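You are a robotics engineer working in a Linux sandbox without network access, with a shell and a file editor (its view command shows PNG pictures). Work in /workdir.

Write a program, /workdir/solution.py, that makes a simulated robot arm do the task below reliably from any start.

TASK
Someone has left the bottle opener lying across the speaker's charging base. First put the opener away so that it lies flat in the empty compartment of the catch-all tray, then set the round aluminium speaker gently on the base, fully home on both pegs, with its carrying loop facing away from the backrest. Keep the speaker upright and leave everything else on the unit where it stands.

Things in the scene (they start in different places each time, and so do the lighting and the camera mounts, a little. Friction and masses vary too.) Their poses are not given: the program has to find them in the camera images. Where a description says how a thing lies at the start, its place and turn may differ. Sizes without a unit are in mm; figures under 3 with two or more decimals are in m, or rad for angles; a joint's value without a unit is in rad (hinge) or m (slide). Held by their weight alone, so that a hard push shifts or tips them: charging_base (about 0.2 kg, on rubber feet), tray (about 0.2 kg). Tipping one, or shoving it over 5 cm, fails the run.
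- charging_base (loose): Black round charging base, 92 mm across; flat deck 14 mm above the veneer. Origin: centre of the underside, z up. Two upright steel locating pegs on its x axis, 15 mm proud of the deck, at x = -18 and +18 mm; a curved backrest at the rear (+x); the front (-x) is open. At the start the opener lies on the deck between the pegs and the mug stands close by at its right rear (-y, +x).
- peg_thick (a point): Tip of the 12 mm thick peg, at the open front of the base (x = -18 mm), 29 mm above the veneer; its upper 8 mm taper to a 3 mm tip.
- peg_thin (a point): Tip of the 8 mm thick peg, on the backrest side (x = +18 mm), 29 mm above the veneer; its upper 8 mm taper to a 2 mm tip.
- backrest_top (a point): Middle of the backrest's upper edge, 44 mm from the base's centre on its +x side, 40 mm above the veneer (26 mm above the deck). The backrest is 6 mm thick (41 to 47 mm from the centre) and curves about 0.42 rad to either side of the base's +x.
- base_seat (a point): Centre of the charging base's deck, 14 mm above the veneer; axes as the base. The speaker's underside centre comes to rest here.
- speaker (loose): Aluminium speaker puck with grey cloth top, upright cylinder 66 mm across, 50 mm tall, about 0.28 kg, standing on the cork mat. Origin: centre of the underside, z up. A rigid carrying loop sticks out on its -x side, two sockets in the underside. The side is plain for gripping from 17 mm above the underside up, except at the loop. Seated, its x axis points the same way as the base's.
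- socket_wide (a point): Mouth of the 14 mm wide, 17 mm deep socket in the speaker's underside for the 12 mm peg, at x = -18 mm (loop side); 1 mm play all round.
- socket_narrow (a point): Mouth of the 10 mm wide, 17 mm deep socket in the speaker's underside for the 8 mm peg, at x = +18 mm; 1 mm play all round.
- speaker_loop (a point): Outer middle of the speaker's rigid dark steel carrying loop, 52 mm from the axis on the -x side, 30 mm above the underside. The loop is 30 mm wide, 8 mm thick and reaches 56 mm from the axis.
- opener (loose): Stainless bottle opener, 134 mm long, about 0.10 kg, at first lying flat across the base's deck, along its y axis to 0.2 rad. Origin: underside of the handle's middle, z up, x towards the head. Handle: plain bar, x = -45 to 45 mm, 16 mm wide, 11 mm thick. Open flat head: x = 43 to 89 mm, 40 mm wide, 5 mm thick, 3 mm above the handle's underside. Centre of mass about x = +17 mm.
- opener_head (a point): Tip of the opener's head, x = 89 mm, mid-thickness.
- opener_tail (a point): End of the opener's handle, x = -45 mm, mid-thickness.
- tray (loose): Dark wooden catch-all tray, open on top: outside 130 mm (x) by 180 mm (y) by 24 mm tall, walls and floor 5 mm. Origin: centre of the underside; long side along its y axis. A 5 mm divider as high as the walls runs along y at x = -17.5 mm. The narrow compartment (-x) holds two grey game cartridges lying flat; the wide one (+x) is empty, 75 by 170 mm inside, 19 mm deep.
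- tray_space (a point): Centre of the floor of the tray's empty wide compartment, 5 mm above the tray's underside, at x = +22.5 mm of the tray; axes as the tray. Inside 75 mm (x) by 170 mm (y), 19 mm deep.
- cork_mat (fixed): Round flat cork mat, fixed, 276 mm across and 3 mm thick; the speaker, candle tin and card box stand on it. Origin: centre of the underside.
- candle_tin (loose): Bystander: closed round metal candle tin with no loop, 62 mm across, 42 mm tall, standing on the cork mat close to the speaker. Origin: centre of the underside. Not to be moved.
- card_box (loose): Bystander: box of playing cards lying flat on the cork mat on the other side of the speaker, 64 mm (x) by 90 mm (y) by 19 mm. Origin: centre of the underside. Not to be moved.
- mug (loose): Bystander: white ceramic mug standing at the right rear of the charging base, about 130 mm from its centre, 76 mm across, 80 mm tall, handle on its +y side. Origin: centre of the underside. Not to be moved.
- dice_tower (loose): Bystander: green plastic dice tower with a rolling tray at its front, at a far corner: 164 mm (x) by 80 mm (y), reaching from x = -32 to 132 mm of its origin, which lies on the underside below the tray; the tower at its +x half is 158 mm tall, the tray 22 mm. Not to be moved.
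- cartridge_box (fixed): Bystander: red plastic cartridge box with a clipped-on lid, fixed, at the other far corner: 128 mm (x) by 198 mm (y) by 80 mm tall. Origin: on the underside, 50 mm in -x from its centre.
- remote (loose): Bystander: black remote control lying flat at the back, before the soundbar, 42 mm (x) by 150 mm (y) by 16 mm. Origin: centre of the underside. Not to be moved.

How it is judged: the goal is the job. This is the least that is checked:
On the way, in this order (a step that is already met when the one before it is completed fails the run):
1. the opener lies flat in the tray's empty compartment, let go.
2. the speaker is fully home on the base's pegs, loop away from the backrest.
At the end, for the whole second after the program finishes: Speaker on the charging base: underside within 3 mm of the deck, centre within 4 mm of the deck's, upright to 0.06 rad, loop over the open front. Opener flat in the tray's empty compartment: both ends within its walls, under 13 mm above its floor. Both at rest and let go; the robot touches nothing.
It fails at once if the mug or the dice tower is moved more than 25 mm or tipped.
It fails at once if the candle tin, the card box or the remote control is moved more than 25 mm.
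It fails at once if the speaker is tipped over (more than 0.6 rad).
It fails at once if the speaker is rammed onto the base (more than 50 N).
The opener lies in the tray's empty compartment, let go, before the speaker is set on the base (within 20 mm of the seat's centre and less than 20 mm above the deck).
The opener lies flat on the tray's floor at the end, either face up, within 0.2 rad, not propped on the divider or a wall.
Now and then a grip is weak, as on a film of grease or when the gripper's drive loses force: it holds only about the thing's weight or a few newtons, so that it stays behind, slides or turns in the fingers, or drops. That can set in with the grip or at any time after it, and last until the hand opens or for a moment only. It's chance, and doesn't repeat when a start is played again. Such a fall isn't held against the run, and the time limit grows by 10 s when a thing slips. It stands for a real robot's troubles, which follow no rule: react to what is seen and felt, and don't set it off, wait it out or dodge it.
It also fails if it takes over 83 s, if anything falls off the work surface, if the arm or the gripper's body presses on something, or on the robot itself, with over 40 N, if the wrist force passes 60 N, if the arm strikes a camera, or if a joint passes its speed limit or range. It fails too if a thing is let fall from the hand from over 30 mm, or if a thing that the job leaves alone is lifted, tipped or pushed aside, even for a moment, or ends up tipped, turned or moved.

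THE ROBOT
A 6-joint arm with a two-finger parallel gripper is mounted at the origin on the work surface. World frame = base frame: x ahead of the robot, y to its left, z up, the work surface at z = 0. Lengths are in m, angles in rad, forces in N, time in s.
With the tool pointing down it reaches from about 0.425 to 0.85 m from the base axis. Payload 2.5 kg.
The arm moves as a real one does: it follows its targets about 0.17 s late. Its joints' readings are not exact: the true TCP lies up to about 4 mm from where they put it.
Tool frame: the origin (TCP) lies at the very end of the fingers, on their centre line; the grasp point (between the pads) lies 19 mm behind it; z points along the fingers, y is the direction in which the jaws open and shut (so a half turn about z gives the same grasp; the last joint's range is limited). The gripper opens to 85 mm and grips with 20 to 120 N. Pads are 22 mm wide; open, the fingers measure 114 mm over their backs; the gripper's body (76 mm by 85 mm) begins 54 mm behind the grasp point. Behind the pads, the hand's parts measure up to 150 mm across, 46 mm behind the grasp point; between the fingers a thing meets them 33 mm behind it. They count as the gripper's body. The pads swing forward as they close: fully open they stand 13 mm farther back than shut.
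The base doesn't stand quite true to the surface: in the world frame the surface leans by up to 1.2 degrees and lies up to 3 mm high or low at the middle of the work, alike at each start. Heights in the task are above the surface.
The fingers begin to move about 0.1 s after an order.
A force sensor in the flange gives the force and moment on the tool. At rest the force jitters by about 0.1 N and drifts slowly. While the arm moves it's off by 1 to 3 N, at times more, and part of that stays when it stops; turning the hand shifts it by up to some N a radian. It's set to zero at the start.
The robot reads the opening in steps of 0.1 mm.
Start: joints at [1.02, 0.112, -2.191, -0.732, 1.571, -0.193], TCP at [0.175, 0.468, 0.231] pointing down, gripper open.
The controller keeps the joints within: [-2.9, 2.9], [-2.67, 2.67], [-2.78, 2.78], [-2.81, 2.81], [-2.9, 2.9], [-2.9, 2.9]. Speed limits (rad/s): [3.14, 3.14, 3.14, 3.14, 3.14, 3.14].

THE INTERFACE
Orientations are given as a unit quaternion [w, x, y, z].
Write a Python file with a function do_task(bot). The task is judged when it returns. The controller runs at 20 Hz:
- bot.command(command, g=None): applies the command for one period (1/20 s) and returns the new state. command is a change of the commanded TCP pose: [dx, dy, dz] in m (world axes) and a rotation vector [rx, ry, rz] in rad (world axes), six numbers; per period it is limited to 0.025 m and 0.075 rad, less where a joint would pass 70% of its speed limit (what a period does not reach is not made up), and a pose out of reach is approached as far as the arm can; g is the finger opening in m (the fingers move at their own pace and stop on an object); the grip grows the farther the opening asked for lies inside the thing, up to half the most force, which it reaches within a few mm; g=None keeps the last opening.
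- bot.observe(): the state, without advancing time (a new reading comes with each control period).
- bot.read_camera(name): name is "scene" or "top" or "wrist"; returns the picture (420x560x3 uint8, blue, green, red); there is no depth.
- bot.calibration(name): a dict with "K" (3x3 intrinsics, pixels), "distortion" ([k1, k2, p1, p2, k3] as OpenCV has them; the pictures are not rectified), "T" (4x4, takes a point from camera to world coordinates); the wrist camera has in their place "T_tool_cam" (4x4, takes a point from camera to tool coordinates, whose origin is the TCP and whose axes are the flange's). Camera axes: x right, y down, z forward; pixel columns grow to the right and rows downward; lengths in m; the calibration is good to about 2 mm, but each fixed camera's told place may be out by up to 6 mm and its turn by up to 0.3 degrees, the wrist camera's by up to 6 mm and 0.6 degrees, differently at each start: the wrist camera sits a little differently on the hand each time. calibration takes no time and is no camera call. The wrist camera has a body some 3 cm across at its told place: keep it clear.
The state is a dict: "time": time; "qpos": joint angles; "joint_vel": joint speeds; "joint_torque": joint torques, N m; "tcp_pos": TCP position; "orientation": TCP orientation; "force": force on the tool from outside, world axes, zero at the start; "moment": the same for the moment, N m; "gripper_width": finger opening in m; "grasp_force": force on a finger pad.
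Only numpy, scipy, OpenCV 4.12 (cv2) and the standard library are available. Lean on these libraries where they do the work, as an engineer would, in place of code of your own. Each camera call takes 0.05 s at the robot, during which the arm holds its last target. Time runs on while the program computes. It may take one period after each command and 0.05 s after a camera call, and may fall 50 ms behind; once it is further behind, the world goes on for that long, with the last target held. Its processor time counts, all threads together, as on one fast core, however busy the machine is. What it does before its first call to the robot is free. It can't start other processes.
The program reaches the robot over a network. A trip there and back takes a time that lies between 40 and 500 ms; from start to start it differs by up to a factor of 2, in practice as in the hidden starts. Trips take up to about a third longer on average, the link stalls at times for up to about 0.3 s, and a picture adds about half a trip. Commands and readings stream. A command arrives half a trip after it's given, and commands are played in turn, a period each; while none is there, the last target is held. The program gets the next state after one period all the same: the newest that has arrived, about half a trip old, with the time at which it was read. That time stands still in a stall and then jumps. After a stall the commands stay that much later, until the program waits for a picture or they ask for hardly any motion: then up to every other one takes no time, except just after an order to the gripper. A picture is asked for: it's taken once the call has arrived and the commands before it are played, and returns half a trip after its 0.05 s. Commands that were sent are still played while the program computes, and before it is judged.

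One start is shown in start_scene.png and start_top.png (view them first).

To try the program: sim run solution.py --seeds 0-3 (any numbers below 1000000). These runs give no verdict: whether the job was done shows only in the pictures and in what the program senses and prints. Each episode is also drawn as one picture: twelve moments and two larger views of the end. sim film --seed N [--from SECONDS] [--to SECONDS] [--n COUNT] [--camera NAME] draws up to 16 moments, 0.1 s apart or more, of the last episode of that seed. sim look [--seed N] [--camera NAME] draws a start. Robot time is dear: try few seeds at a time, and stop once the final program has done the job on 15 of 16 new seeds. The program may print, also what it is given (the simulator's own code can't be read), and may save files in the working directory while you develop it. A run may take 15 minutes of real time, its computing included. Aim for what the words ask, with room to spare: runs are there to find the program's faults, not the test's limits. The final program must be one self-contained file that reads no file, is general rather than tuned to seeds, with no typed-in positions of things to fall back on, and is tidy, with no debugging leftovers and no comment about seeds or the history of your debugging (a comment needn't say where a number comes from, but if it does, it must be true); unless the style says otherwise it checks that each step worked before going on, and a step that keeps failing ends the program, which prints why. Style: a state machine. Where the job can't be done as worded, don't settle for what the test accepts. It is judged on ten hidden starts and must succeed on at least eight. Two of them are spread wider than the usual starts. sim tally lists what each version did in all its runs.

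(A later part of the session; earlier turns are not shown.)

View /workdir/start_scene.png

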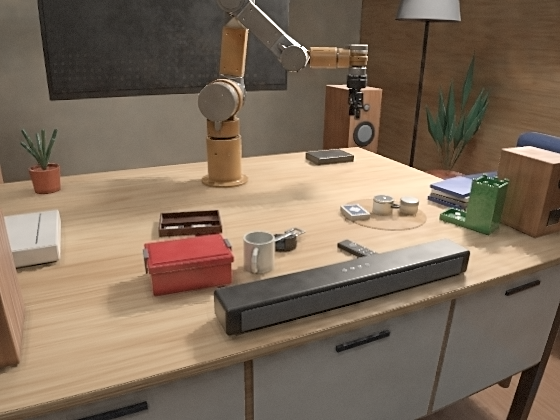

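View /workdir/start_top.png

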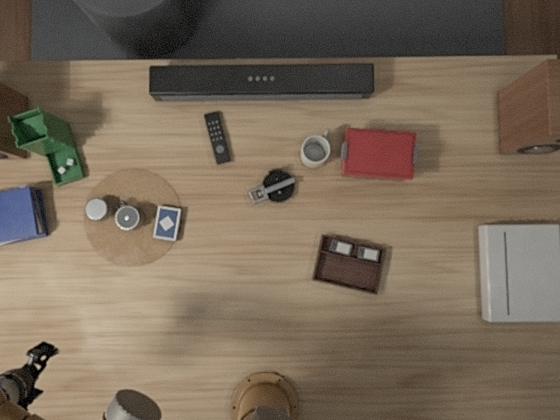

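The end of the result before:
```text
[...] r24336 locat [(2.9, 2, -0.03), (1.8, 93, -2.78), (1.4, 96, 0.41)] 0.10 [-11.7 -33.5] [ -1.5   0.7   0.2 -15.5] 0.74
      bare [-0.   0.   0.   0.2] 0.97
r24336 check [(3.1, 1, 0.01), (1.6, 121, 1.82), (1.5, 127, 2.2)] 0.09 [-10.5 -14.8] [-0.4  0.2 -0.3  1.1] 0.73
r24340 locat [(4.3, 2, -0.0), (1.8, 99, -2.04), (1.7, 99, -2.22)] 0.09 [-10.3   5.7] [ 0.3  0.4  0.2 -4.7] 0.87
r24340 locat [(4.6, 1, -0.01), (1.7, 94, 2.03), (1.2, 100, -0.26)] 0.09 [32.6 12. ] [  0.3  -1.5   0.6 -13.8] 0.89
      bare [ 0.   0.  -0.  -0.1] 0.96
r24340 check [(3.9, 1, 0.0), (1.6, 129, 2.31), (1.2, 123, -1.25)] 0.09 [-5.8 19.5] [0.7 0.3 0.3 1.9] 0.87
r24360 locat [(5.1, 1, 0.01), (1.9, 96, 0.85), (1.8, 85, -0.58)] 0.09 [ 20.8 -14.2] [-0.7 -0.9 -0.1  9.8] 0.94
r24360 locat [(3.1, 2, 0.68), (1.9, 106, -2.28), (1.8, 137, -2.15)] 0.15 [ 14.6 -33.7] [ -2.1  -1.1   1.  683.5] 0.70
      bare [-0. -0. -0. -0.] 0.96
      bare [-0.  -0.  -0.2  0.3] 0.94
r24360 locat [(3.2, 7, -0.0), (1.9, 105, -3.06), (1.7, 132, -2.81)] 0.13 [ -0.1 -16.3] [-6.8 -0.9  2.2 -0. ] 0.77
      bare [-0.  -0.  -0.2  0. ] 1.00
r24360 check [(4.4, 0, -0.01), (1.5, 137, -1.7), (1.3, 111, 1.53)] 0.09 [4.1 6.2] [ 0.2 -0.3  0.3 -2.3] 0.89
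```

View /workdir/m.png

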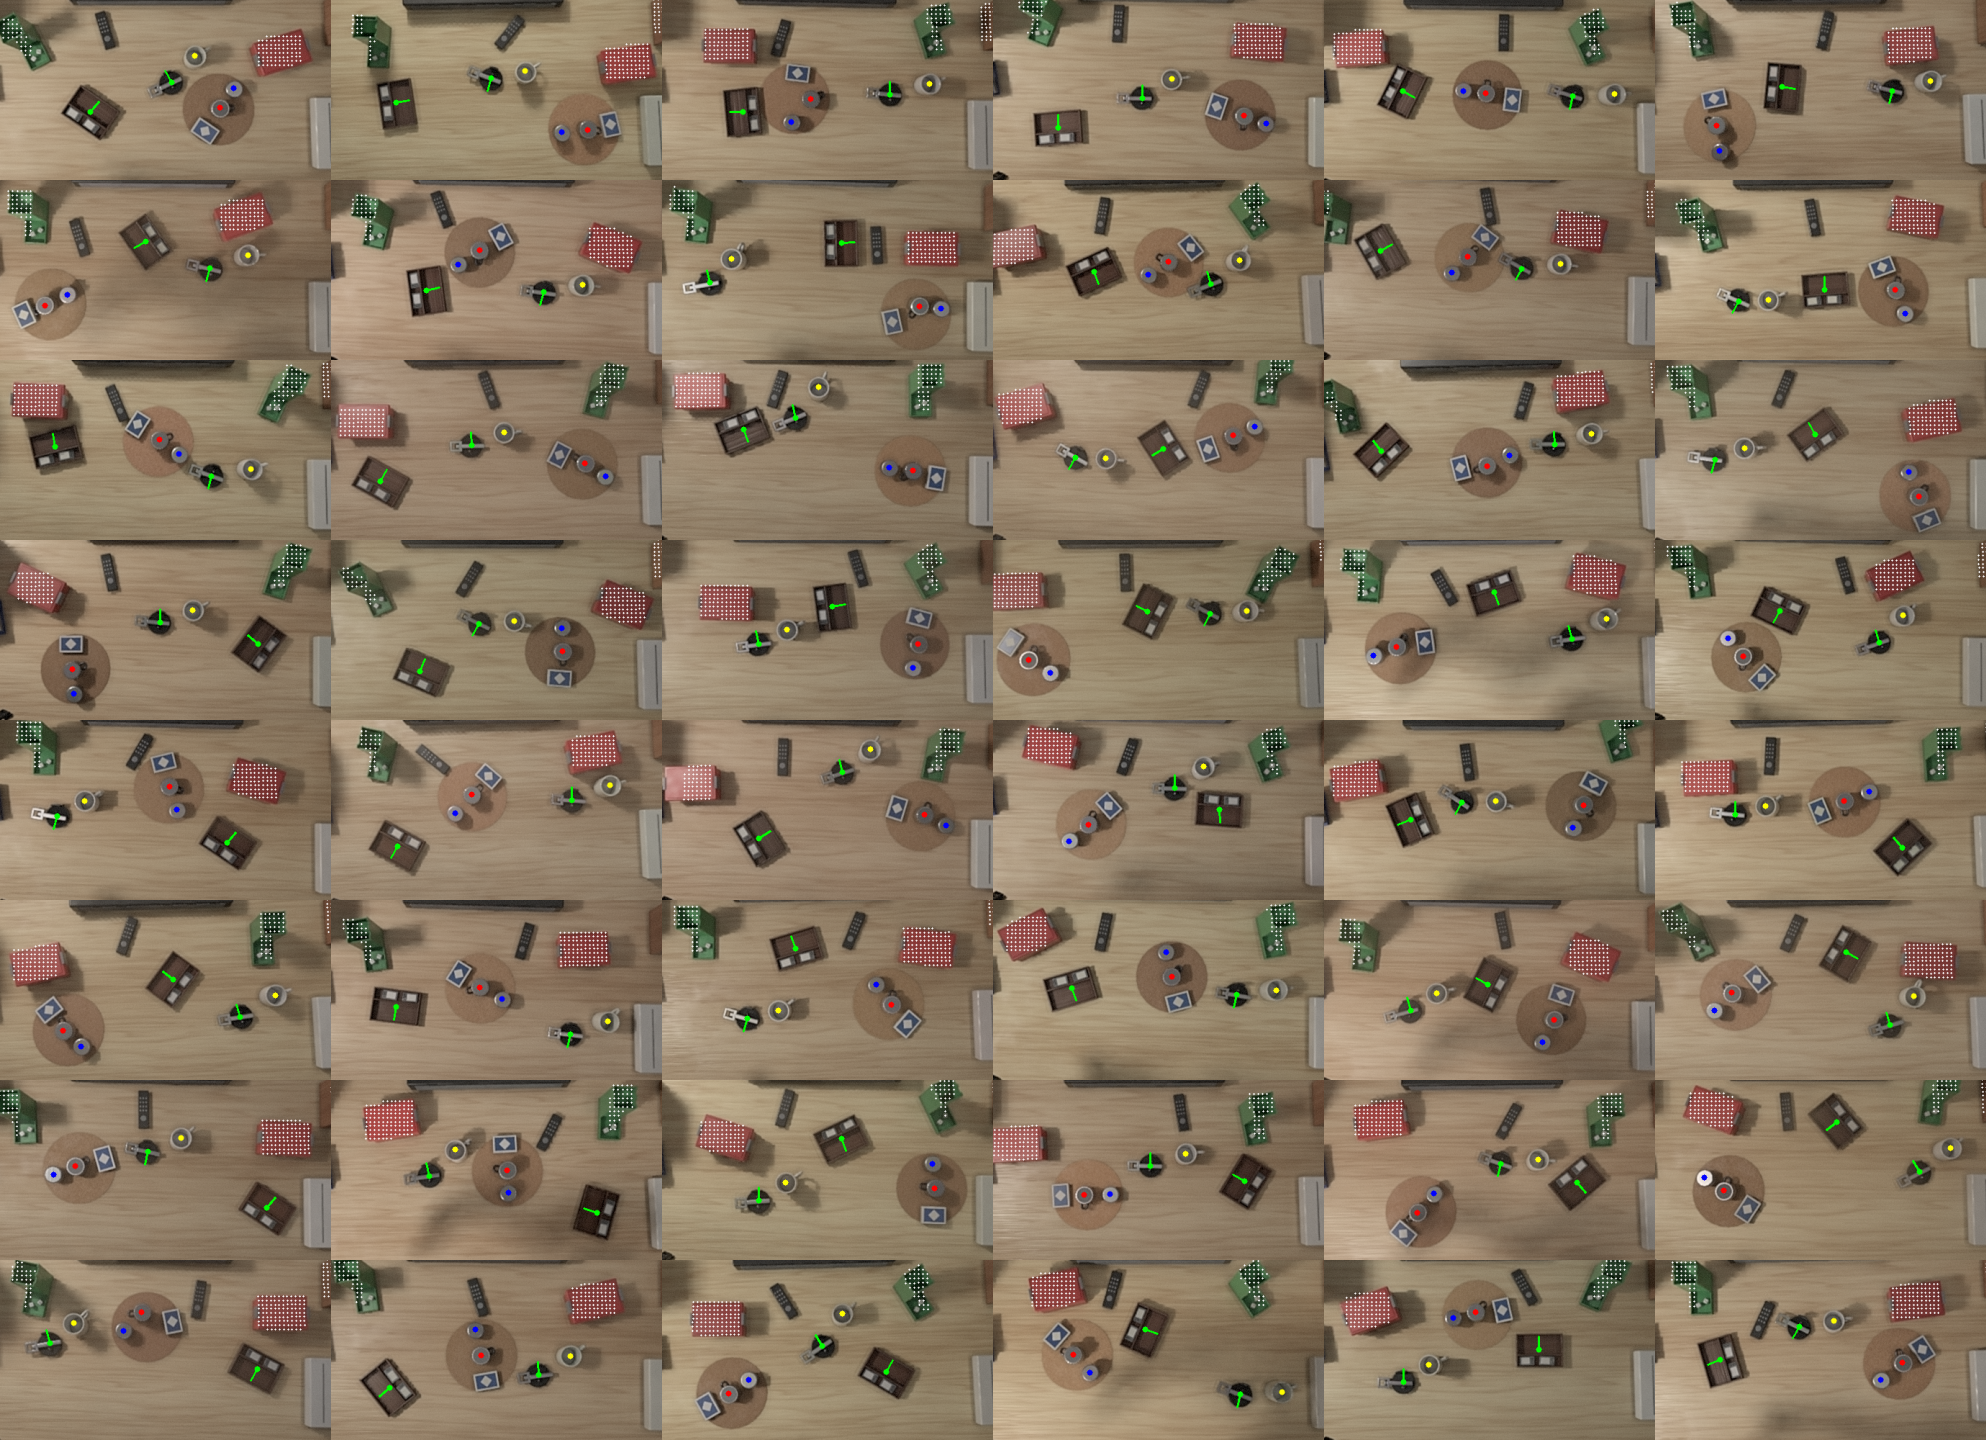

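```bash
cd /workdir && wc solution.py && sed -n 1,560p solution.py
```

```bash
cd /workdir && sed -n '561,$p' solution.py
```

```bash
cd /workdir && cat dev.py devdrop.py; sim tally; ls
```

```text
 1105  6190 52396 solution.py
"""Put the bottle opener in the tray, then seat the speaker on its charging base.

The top camera gives the rough layout. The wrist camera gives exact poses: edge
models of the things are fitted to its pictures, together with the camera's true
mount (the finger pads serve as a target) and the lean of the surface. A state
machine does the job; each step is checked, and a failed one is tried again.

A pose is the vector [x, y, z, yaw, tilt about world x, tilt about world y].
"""
from collections import Counter

import cv2
import numpy as np
from scipy.optimize import least_squares
from scipy.spatial.transform import Rotation

cv2.setNumThreads(1)

MM = 1e-3
PERIOD = 0.05
MAX_TRIES = 5

# Robot
OPEN = 0.085
MIN_RADIUS = 0.41           # nearest the TCP is sent to the base axis
WRIST_LIMIT = 2.72          # usable part of the last joint's range
TOOL_DOWN = np.diag([1.0, -1.0, -1.0, 1.0])

# Things
MAT_TOP = 0.003
DECK = 0.014
PEG_HEIGHT = 0.015
TRAY_SPACE = np.array([0.0225, 0.0, 0.005])
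OPENER_MIDDLE = 0.022       # along the opener, from its origin
OPENER_BALANCE = 0.017
OPENER_WIDTH = 0.016
SPEAKER_WIDTH = 0.066
SPEAKER_HEIGHT = 0.05

# Grips: height of the fingertips above the thing's underside, and jaw openings
OPENER_GRIP_HEIGHT = 0.003
OPENER_JAWS = 0.032
SPEAKER_GRIP_HEIGHT = 0.023
SPEAKER_JAWS = 0.080


class Abort(Exception):
    """The job cannot go on."""


class Slipped(Exception):
    """The held thing has left the fingers."""


# ---------------------------------------------------------------- geometry

def wrap(angle):
    return (angle + np.pi) % (2 * np.pi) - np.pi


def heading(angle):
    return np.array([np.cos(angle), np.sin(angle), 0.0])


def azimuth(point):
    return np.arctan2(point[1], point[0])


def turns(count):
    return np.arange(count) * 2 * np.pi / count


def matrix(pose):
    c, s = np.cos(pose[3]), np.sin(pose[3])
    T = np.eye(4)
    T[:3, :3] = cv2.Rodrigues(np.array([pose[4], pose[5], 0.0]))[0] @ [[c, -s, 0], [s, c, 0], [0, 0, 1]]
    T[:3, 3] = pose[:3]
    return T


def to_pose(T):
    """Inverse of matrix()."""
    tilt = Rotation.align_vectors([T[:3, 2]], [[0, 0, 1]])[0]
    level = tilt.as_matrix().T @ T[:3, :3]
    return np.array([*T[:3, 3], azimuth(level[:, 0]), *tilt.as_rotvec()[:2]])


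def local(pose, x=0.0, y=0.0, z=0.0, yaw=0.0):
    """The pose shifted and turned in its own frame."""
    return np.array([*place(pose, [x, y, z]), pose[3] + yaw, *pose[4:]])


def turned(pose, yaw):
    return np.array([*pose[:3], yaw, *pose[4:]])


def place(pose, points):
    T = matrix(pose)
    return np.asarray(points) @ T[:3, :3].T + T[:3, 3]


def relative(pose, other):
    """The other pose as seen from the first."""
    return to_pose(np.linalg.inv(matrix(pose)) @ matrix(other))


def hand_pose(state):
    """Measured pose of the hand: the tool frame with z up, so that level means pointing down."""
    T = np.eye(4)
    T[:3, :3] = Rotation.from_quat(state["orientation"], scalar_first=True).as_matrix()
    T[:3, 3] = state["tcp_pos"]
    return to_pose(T @ TOOL_DOWN)


def tip_setback(opening):
    """How far behind the TCP the fingertips stand at this opening."""
    return 0.013 * (opening / OPEN) ** 2


def project(cal, T_cam, points):
    p = (points - T_cam[:3, 3]) @ T_cam[:3, :3]
    xy = p[..., :2] / p[..., 2:]
    r2 = (xy ** 2).sum(-1, keepdims=True)
    k, K = cal["distortion"], cal["K"]
    return xy * (1 + k[0] * r2 + k[1] * r2 ** 2) * K.diagonal()[:2] + K[:2, 2]


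def sample(image, uv):
    return cv2.remap(image, uv.astype(np.float32), None, cv2.INTER_CUBIC, borderMode=cv2.BORDER_REPLICATE)


# ---------------------------------------------------------------- rough search

class Plan:
    """A picture resampled onto a horizontal plane, as brightness and colour relative to its median."""

    def __init__(self, image, cal, T_cam, centre, half, z, res):
        n = np.round(np.broadcast_to(half, 2) / res).astype(int)
        self.res, self.z = res, z
        self.origin = np.asarray(centre[:2]) - n * res
        self.X, self.Y = np.meshgrid(*(self.origin[i] + res * np.arange(2 * n[i] + 1) for i in (0, 1)))
        uv = project(cal, T_cam, np.dstack([self.X, self.Y, np.full_like(self.X, z)]))
        log = np.log(sample(cv2.GaussianBlur(image, (0, 0), 0.7), uv).astype(np.float32) + 6)
        log -= np.median(log[::4, ::4].reshape(-1, 3), axis=0)
        self.light = log.mean(axis=2)
        self.red = log[..., 2] - log[..., 1]
        self.blue = log[..., 0] - log[..., 2]

    def near(self, point, radius):
        return np.hypot(self.X - point[0], self.Y - point[1]) < radius

    def match(self, channel, shape, half, floor, where, yaws=(0.0,)):
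        """(score, pose) of the best normalised correlation; contrast under `floor` counts for little."""
        n = int(round(half / self.res))
        size = (2 * n + 1, 2 * n + 1)
        grid = ((np.arange(4 * n + 2) - 2 * n - 0.5) * self.res / 2).astype(np.float32)
        X, Y = np.meshgrid(grid, grid)
        x0, y0, w, h = cv2.boundingRect(where.astype(np.uint8))
        allowed = where[y0:y0 + h, x0:x0 + w].astype(np.uint8)
        area = cv2.copyMakeBorder(channel, n, n, n, n, cv2.BORDER_REPLICATE)[y0:y0 + h + 2 * n, x0:x0 + w + 2 * n]
        variance = (cv2.blur(area ** 2, size) - cv2.blur(area, size) ** 2)[n:-n, n:-n]
        spread = np.sqrt(variance.clip(0) + floor ** 2) * size[0]
        found = []
        for yaw in yaws:
            c, s = float(np.cos(yaw)), float(np.sin(yaw))
            drawn = shape(c * X + s * Y, c * Y - s * X).astype(np.float32)
            template = cv2.resize(drawn, size, interpolation=cv2.INTER_AREA)
            template -= template.mean()
            template /= np.linalg.norm(template)
            _, score, _, (col, row) = cv2.minMaxLoc(cv2.matchTemplate(area, template, cv2.TM_CCORR) / spread, allowed)
            x, y = self.origin + self.res * np.array([x0 + col, y0 + row])
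            found.append((score, np.array([x, y, 0.0, yaw, 0.0, 0.0])))
        return best(found)

    def blobs(self, mask, width, height):
        """The parts of a mask wider than `width`, as obstacle discs of the given height."""
        k = int(width / self.res)
        solid = cv2.morphologyEx(mask.astype(np.uint8), cv2.MORPH_OPEN, np.ones((k, k)))[::3, ::3] > 0
        x, y = self.X[::3, ::3][solid], self.Y[::3, ::3][solid]
        return np.c_[x, y, np.full_like(x, 2 * self.res), np.full_like(x, height)]


def best(scored):
    return max(scored, key=lambda item: item[0])


def bar(x, y, x0, x1, half_width):
    return (x > x0) & (x < x1) & (np.abs(y) < half_width)


def disc(radius):
    return lambda x, y: 1.0 * (np.hypot(x, y) < radius)


def mat_shape(x, y):
    return disc(0.138)(x, y) - 0.5 * disc(0.045)(x, y)


def tray_shape(x, y):
    """Dark, with the two bright cartridges."""
    return 1.0 * bar(x, np.abs(y) - 0.038, -0.052, -0.027, 0.022) - bar(x, y, -0.065, 0.065, 0.09)


def base_shape(x, y):
    return -disc(0.046)(x, y)


def loaded_base_shape(x, y):
    """The base with the opener's handle across it."""
    return base_shape(x, y) * (np.abs(x) > 0.008)


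def opener_shape(x, y):
    """Centred on the opener's middle."""
    x = x + OPENER_MIDDLE
    head = bar(x, y, 0.043, 0.089, 0.02) & ~bar(x, y, 0.051, 0.082, 0.013)
    return 1.0 * (head | bar(x, y, -0.045, 0.06, 0.008))


def survey(image, cal):
    """Rough poses of the things from the top camera, and the tall bystanders as obstacle discs."""
    def plan(centre, half, z, res):
        return Plan(image, cal, cal["T"], centre, half, z, res)

    def whole(z):
        return plan((0.55, 0.0), (0.45, 0.75), z, 0.005)

    def cans_on(mat):
        """The speaker and the candle tin, the one nearer the mat's centre first."""
        p = plan(mat, 0.18, 0.05, 0.003)
        grey, on_mat = -p.red.clip(-0.1, 0.2), p.near(mat, 0.13)
        a = p.match(grey, disc(0.032), 0.045, 0.03, on_mat)
        b = p.match(grey, disc(0.032), 0.045, 0.03, on_mat & ~p.near(a[1], 0.06))
        return sorted((a, b), key=lambda can: np.linalg.norm(can[1][:2] - mat[:2]))

    def green(p):
        mask = (p.red < -0.2) & (p.blue + p.red < 0.15)
        return cv2.morphologyEx(mask.astype(np.uint8), cv2.MORPH_CLOSE, np.ones((7, 7)))

    p = whole(0.015)
    red_box = cv2.morphologyEx((p.red > 0.36).astype(np.uint8), cv2.MORPH_OPEN, np.ones((15, 15)))
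    red_box = cv2.dilate(red_box, np.ones((5, 5))) > 0
    light = np.where(red_box, 0, p.light)
    free = p.near((0, 0), 0.85) & ~p.near((0, 0), 0.36) & (p.X > 0.15) & ~red_box
    found = {"tray": p.match(light.clip(-1.0, 0.1), tray_shape, 0.115, 0.1, free, turns(36))}
    free &= ~p.near(found["tray"][1], 0.09)

    cork = np.where(red_box | (p.light < -0.75), 0, p.red.clip(0, 0.13))
    mats, left = [], free.copy()
    for _ in range(4):
        score, mat = p.match(cork, mat_shape, 0.16, 0.03, left)
        cans = cans_on(mat)
        mats.append((score + cans[0][0] + cans[1][0], mat, cans))
        left &= ~p.near(mat, 0.15)
    _, mat, (found["speaker"], found["tin"]) = best(mats)
    free &= ~p.near(mat, 0.12)
    found["base"] = p.match(light.clip(-1.2, 0.0), loaded_base_shape, 0.06, 0.1, free, turns(24)[:12])

    base = found["base"][1]
    p = plan(base, 0.25, 0.07, 0.003)
    beside = p.near(base, 0.18) & ~p.near(base, 0.09) & ~p.near(mat, 0.15) & ~p.near(found["tray"][1], 0.09)
    found["mug"] = p.match(p.blue.clip(0, 0.3) * (p.light > -0.8), disc(0.04), 0.055, 0.03, beside)

    for name in ("tray", "base", "speaker", "tin"):
        if found[name][0] < 0.45:
            raise Abort(f"the top camera does not show the {name}")
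    box, tower = whole(0.08), whole(0.158)
    red_lid = (box.red > 0.16) & ~box.near(mat, 0.14) & ~box.near(found["tray"][1], 0.07)
    tall = np.vstack([box.blobs(red_lid, 0.09, 0.08), tower.blobs(green(tower) & green(whole(0.03)), 0.02, 0.158)])
    return {name: pose for name, (_, pose) in found.items()}, tall


# ---------------------------------------------------------------- edge models (sizes in mm)

# What lies on the inner side of an edge. Colour ignores shadows but is blurred in the pictures,
# so a close search goes by brightness instead.
DARK, ANY, GREY, BLACK = range(4)


def outline(corners, z, step=3.0, trim=2.0):
    """Samples (point, tangent, outward normal) along an anticlockwise polyline."""
    rows = []
    for a, b in zip(np.array(corners[:-1], float), np.array(corners[1:], float)):
        length = np.linalg.norm(b - a)
        t = (b - a) / length
        for s in np.linspace(trim, length - trim, max(2, int(length / step))):
            rows.append([[*(a + s * t), z], [*t, 0], [t[1], -t[0], 0]])
    return np.array(rows)


def rectangle(x0, x1, half_y, z):
    return outline([(x1, -half_y), (x1, half_y), (x0, half_y), (x0, -half_y), (x1, -half_y)], z, 10, 5)


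def arc(radius, z, count, start=0.0, stop=2 * np.pi):
    angles = start + (stop - start) * (np.arange(count) + 0.5) / count
    return np.array([[radius * heading(a) + [0, 0, z], heading(a + np.pi / 2), heading(a)] for a in angles])


def spoke(angle, r0, r1, z):
    return outline([r * heading(angle)[:2] for r in (r0, r1)], z, 1.0, 0.8)


def pad(y, length):
    """The tip and the far edge of an open pad's inner face, in the hand's frame."""
    tip = [[[x, y, 13.3], [1, 0, 0], [0, 0, -1]] for x in np.linspace(-7, 7, 8)]
    edge = [[[-10.1, y, 13.3 + z], [0, 0, 1], [-1, 0, 0]] for z in np.linspace(4, length, 10)]
    return np.array(tip + edge)


class Model:
    """Groups of (edge samples, kind of edge, height of the wall under it), and points that glint."""

    def __init__(self, *groups, glints=()):
        rows = np.vstack([g[0] for g in groups])
        self.points, self.tangents, self.normals = rows[:, 0] * MM, rows[:, 1], rows[:, 2]
        self.kind = np.concatenate([np.full(len(g[0]), g[1]) for g in groups])
        self.wall = np.concatenate([np.full(len(g[0]), g[2] * MM) for g in groups])
        self.glints = np.reshape(glints, (-1, 3)) * MM


def mirrored(half):
    return half + [(x, -y) for x, y in reversed(half)]


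# Sizes are those at which the edges show in the pictures, a little inside the bevelled outlines.
PADS = Model((pad(42.3, 22), DARK, 0), (pad(-42.3, 32), DARK, 0))
TRAY = Model((rectangle(-64.8, 64.8, 89.8, 23.6), ANY, 24), (rectangle(-60.3, -19.7, 85.3, 23.4), ANY, 0),
             (rectangle(-15.3, 60.3, 85.3, 23.4), ANY, 0), (rectangle(-15, 60, 85, 5), ANY, 0))
BASE_OUTLINE = [(arc(45, 11.7, 64, 0.65, 2 * np.pi - 0.65), BLACK, 13), (arc(46.4, 39.7, 12, -0.38, 0.38), BLACK, 26),
                (spoke(0.411, 47, 43, 39.2), BLACK, 0), (spoke(-0.411, 43, 47, 39.2), BLACK, 0)]
CONTACTS = [(arc(2.55, 14.3, 12) + [[0, y, 0], [0, 0, 0], [0, 0, 0]], ANY, 0) for y in (-8, 0, 8)]
PEG_TIPS = [(-18, 0, 27.3), (18, 0, 27.3)]
BASE = Model(*BASE_OUTLINE, glints=PEG_TIPS)
BARE_BASE = Model(*BASE_OUTLINE, *CONTACTS, glints=PEG_TIPS)
OPENER = Model((outline([(40, 7.7), (-44.6, 7.7), (-44.6, -7.7), (40, -7.7)], 7.5, 4), ANY, 0),
               (outline(mirrored([(43.3, -11), (43.3, -19.5), (88.3, -19.5)]), 6.5), GREY, 0))
SPEAKER_RINGS = [(arc(28.75, 50.5, 48), DARK, 0), (arc(5.7, 51.2, 24), ANY, 0), (arc(32.1, 48.7, 48), GREY, 48)]
LOOP_OUTLINE = [(outline(mirrored([(-36, 14), (-47.5, 14), (-55.2, 6.3)]), 30.5, 1.5, 1.5), BLACK, 0),
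                (outline(mirrored([(-36, -6.5), (-44.2, -6.5), (-47.6, -3.1)]), 30.3, 1.5, 1), BLACK, 0)]
SPEAKER_TOP = Model(*SPEAKER_RINGS)
LOOP = Model(*LOOP_OUTLINE)
SPEAKER = Model(*SPEAKER_RINGS, *LOOP_OUTLINE)

# Points on top of the backrest, and points just beyond its ends.
BACKREST_MARKS = (arc(45.5, 40, 16, -0.4, 0.4)[:, 0] * MM,
                  np.vstack([arc(45.5, 40, 4, 0.48, 0.65), arc(45.5, 40, 4, -0.65, -0.48)])[:, 0] * MM)


# ---------------------------------------------------------------- exact poses

class View:
    """A wrist picture and the hand's pose when it was taken."""

    def __init__(self, image, hand):
        self.image, self.hand = image, hand
        smooth = cv2.GaussianBlur(image.astype(np.float32), (0, 0), 0.7)
        self.grey = smooth.mean(axis=2)
        self.neutral = 150 * np.log((smooth[..., 0] + 10) / (smooth[..., 2] + 10))
        self.unlike_black = np.log(self.grey + 10) - self.neutral / 100     # wood or cork, even in shadow


class Thing:
    """A model to be fitted to some views. The pose of a held thing is relative to the hand."""

    RESTING = (0.02, 0.02, 0.01, 0.2, 0.002, 0.002)     # how far the pose may stray from the guess
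    SMALL = (0.02, 0.02, 0.01, 0.2, 0.03, 0.03)         # too small to tell the surface's lean
    LOOSE = (0.02, 0.02, 0.02, 0.2, 0.1, 0.1)
    FIXED = (1e-5,) * 6

    def __init__(self, model, guess, views, spread=RESTING, held=False):
        self.model, self.views, self.held = model, views, held
        self.guess, self.spread = np.array(guess, float), np.array(spread)
        self.pose = self.guess.copy()
        self.support = 0.0      # share of the model's edges that the pictures bear out


class WristCamera:
    """Finds things in wrist pictures, and learns its own mount and the surface's lean."""

    SPREAD = np.array([0.004] * 3 + [0.006] * 3 + [0.012] * 2)

    def __init__(self, cal):
        self.cal = cal
        self.errors = np.zeros(8)       # mount shift, mount turn, surface lean

    @property
    def lean(self):
        return self.errors[6:]

    def mount(self, errors=None):
        errors = self.errors if errors is None else errors
        T = TOOL_DOWN @ self.cal["T_tool_cam"]
        T[:3, :3] = cv2.Rodrigues(errors[3:6])[0] @ T[:3, :3]
        T[:3, 3] += errors[:3]
        return T

    def pixels(self, view, points):
        return project(self.cal, matrix(view.hand) @ self.mount(), points)

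    def plan(self, view, centre, half, z, res=0.0015):
        return Plan(view.image, self.cal, matrix(view.hand) @ self.mount(), centre, half, z, res)

    def resting(self, pose, z):
        return np.array([pose[0], pose[1], z, pose[3], *self.lean])

    def level(self, pose, height):
        """The pose stood square on the surface, turning it about the point `height` up its axis."""
        return local(np.array([*place(pose, [0, 0, height]), pose[3], *self.lean]), z=-height)

    def face_backrest(self, views, base, yaws):
        """The base turned to the yaw at which its backrest best stands out, black against the veneer."""
        scored = []
        for yaw in yaws:
            pose = turned(base, yaw)
            on, beside = (np.mean([sample(v.unlike_black, self.pixels(v, place(pose, marks))[None]) for v in views])
                          for marks in BACKREST_MARKS)
            scored.append((beside - on, pose))
        return best(scored)[1]

    def profiles(self, view, model, T_cam, reach, by_colour=False):
        """Edge strength along lines across the model's edges: (pixels, directions, steps, strengths)."""
        uv = project(self.cal, T_cam, model.points)
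        along = project(self.cal, T_cam, model.points + 1e-4 * model.tangents) - uv
        along /= np.linalg.norm(along, axis=1, keepdims=True)
        outward = project(self.cal, T_cam, model.points + 1e-4 * model.normals) - uv
        across = np.c_[along[:, 1], -along[:, 0]]
        across *= np.sign((outward * across).sum(axis=1, keepdims=True))

        steps = np.arange(-reach - 1, reach + 1.01, 0.5)
        grid = uv[:, None] + steps[:, None] * across[:, None]

        def rise(image):
            values = sum(sample(image, grid + k * along[:, None]) for k in (-1, 0, 1)) / 3
            return values[:, 2:] - values[:, :-2]

        grey = rise(view.grey)
        coloured = [-rise(view.neutral), 40 * rise(view.unlike_black)] if by_colour else [np.abs(grey), grey]
        return uv, across, steps[1:-1], np.choose(model.kind[:, None], [grey, np.abs(grey), *coloured])

    def vote(self, view, model, pose, axes, held=False):
        """(score, pose) that most edges agree on, for models whose edges lie close together.

        `axes` maps each pose component to be varied to its (step, steps either way).
        """
        camera = self.mount() if held else matrix(view.hand) @ self.mount()
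        uv, across, steps, strength = self.profiles(view, model, np.linalg.inv(matrix(pose)) @ camera, 18)
        units = np.array([np.eye(6)[axis] * step for axis, (step, _) in axes.items()])
        counts = np.array([count for _, count in axes.values()])
        slopes = [((project(self.cal, camera, place(pose + u, model.points)) - uv) * across).sum(axis=1) for u in units]
        trials = np.indices(2 * counts + 1).reshape(len(axes), -1).T - counts
        bins = np.rint(2 * (trials @ slopes - steps[0])).astype(int).clip(0, len(steps) - 1)
        votes = np.sqrt(strength.clip(0, 40))[np.arange(len(uv)), bins].mean(axis=1)
        votes *= 1 - 0.04 * ((trials / counts) ** 2).sum(axis=1)
        return votes.max(), pose + trials[votes.argmax()] @ units

    def edges(self, view, model, T_cam, reach):
        """Search `reach` pixels across each model edge: (points, pixels found, normals, weights, count sought)."""
        uv, across, steps, strength = self.profiles(view, model, T_cam, reach, by_colour=reach > 3)
        peak = (strength * (1 - 0.4 * (steps / reach) ** 2)).argmax(axis=1).clip(1, len(steps) - 2)
        a, b, c = (strength[np.arange(len(uv)), peak + k] for k in (-1, 0, 1))
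        shift = steps[peak] + 0.5 * (0.5 * (a - c) / np.minimum(a - 2 * b + c, -1e-6)).clip(-1, 1)

        offset = T_cam[:3, 3] - model.points
        wall_shown = model.wall * (offset * model.normals).sum(axis=1) / offset[:, 2]
        sought = (uv > 3).all(axis=1) & (uv < [556, 390]).all(axis=1) & (wall_shown < 0.5 * MM)
        ok = sought & (b > 2.5) & (np.abs(shift) < reach)
        rows = [(model.points[ok], (uv + shift[:, None] * across)[ok], across[ok], np.minimum(b[ok] / 8, 1))]
        for point in model.glints:
            spot = self.glint(view, project(self.cal, T_cam, point), reach + 2)
            if spot is not None:
                rows.append(([point, point], [spot, spot], np.eye(2), [1.0, 1.0]))
        return (*(np.concatenate(column) for column in zip(*rows)), sought.sum())

    @staticmethod
    def glint(view, uv, reach):
        """Centre of the small bright spot near a pixel, if there is one."""
        gx, gy = np.meshgrid(*[np.arange(-reach - 4, reach + 4.1, 0.5)] * 2)
        patch = sample(view.grey, uv + np.dstack([gx, gy]))
        spots = cv2.morphologyEx(patch, cv2.MORPH_TOPHAT, np.ones((9, 9))) * (np.hypot(gx, gy) < reach)
        top = np.unravel_index(spots.argmax(), spots.shape)
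        if spots[top] < 12:
            return None
        mass = (spots - spots[top] / 2).clip(0) * (np.hypot(gx - gx[top], gy - gy[top]) < 3)
        return uv + [np.average(gx, weights=mass), np.average(gy, weights=mass)]

    def fit(self, things, calibrate=False, reaches=(8, 5, 3, 2, 2)):
        """Refine the things' poses by robust least squares; with `calibrate`, the mount and the lean too."""
        hands = [[np.eye(4) if t.held else matrix(v.hand) for v in t.views] for t in things]
        old_errors = self.errors.copy()

        def unpack(x):
            errors = x[-8:] * self.SPREAD if calibrate else old_errors
            extra_lean = np.r_[np.zeros(4), errors[6:] - old_errors[6:]]
            return errors, [t.guess + x[6 * i:6 * i + 6] * t.spread + (0 if t.held else extra_lean)
                            for i, t in enumerate(things)]

        def cameras(x):
            errors, poses = unpack(x)
            mount = self.mount(errors)
            inverses = [np.linalg.inv(matrix(pose)) for pose in poses]
            return [inverse @ hand @ mount for inverse, own in zip(inverses, hands) for hand in own]

        def misfits(x):
            return [((project(self.cal, T, e[0]) - e[1]) * e[2]).sum(axis=1) for T, e in zip(cameras(x), found)]

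        def residuals(x):
            return np.concatenate([x] + [r * w for r, w in zip(misfits(x), weights)])

        sightings = [(t, v) for t in things for v in t.views]
        x = np.r_[np.zeros(6 * len(things)), old_errors / self.SPREAD if calibrate else []]
        for reach in reaches:
            found = [self.edges(v, t.model, T, reach) for (t, v), T in zip(sightings, cameras(x))]
            for scale in (reach / 2, reach / 4):
                weights = [e[3] / np.hypot(1, r / scale) / (0.4 * reach) for e, r in zip(found, misfits(x))]
                x = least_squares(residuals, x, method="lm", ftol=0.1, max_nfev=3).x

        self.errors, poses = unpack(x)
        shares = [(np.abs(r) < 1).sum() / max(e[4], 20) for e, r in zip(found, misfits(x))]
        for thing, pose in zip(things, poses):
            thing.pose = pose
            thing.support = np.mean([share for (t, _), share in zip(sightings, shares) if t is thing])

    def find_tray(self, view, near):
        p = self.plan(view, near, 0.16, near[2] + 0.024, 0.002)
        yaws = near[3] + np.linspace(-0.15, 0.15, 9)
        _, pose = p.match(p.light.clip(-1, 0.1), tray_shape, 0.115, 0.1, p.near(near, 0.04), yaws)
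        axes = {0: (MM, 7), 1: (MM, 7), 2: (3 * MM, 3), 3: (0.01, 4)}
        return self.vote(view, TRAY, self.resting(pose, near[2]), axes)[1]

    def find_base(self, view, near, shape, yaws=(0.0,)):
        p = self.plan(view, near, 0.13, near[2] + DECK)
        return self.resting(p.match((p.light - 2 * p.blue).clip(-2, -0.4), shape, 0.06, 0.1, p.near(near, 0.04), yaws)[1], near[2])

    def find_bare_base(self, view, near):
        """The base without the opener; it may have been shifted, but its height is known."""
        guess = self.find_base(view, near, base_shape)
        axes = {0: (MM, 4), 1: (MM, 4), 3: (0.03, 4)}
        votes = [self.vote(view, BARE_BASE, turned(guess, near[3] + turn), axes) for turn in np.linspace(-0.6, 0.6, 7)]
        base = Thing(BARE_BASE, best(votes)[1], [view], (0.01, 0.01, 0.0005, 0.2, 0.001, 0.001))
        self.fit([base], reaches=(3, 2, 2))
        return base

    def find_opener(self, view, near, radius):
        """(score, pose) of the opener, whose middle lies within `radius` of `near`, at about its height."""
        p = self.plan(view, near, radius + 0.12, near[2] + 0.009, 0.002)
        metal = (p.blue / 0.3).clip(0, 1) * ((p.light + 1.0) / 0.4).clip(0, 1)
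        _, rough = p.match(metal, opener_shape, 0.075, 0.1, p.near(near, radius), turns(48))
        yaws = rough[3] + np.linspace(-0.08, 0.08, 7)
        score, pose = p.match(metal, opener_shape, 0.075, 0.1, p.near(rough, 0.01), yaws)
        return score, local(self.resting(pose, near[2]), -OPENER_MIDDLE)

    def find_held_speaker(self, view, expected):
        """The speaker in the hand; it may have slid down the pads, or swung or turned a little."""
        model, axes = SPEAKER_TOP, {0: (0.5 * MM, 6), 1: (0.5 * MM, 1), 2: (0.6 * MM, 5)}
        if np.cos(expected[3]) < -0.3:      # the loop is in view, and shows the turn and the swing
            model, axes = SPEAKER, {**axes, 3: (0.02, 3), 5: (0.07, 1)}
        guesses = [expected - [0, 0, slide, 0, 0, 0] for slide in np.arange(0, 0.021, 0.005)]
        _, pose = best([self.vote(view, model, guess, axes, held=True) for guess in guesses])
        speaker = Thing(model, pose, [view], (0.002, 0.001, 0.002, 0.05, 0.001, 0.002), held=True)
```

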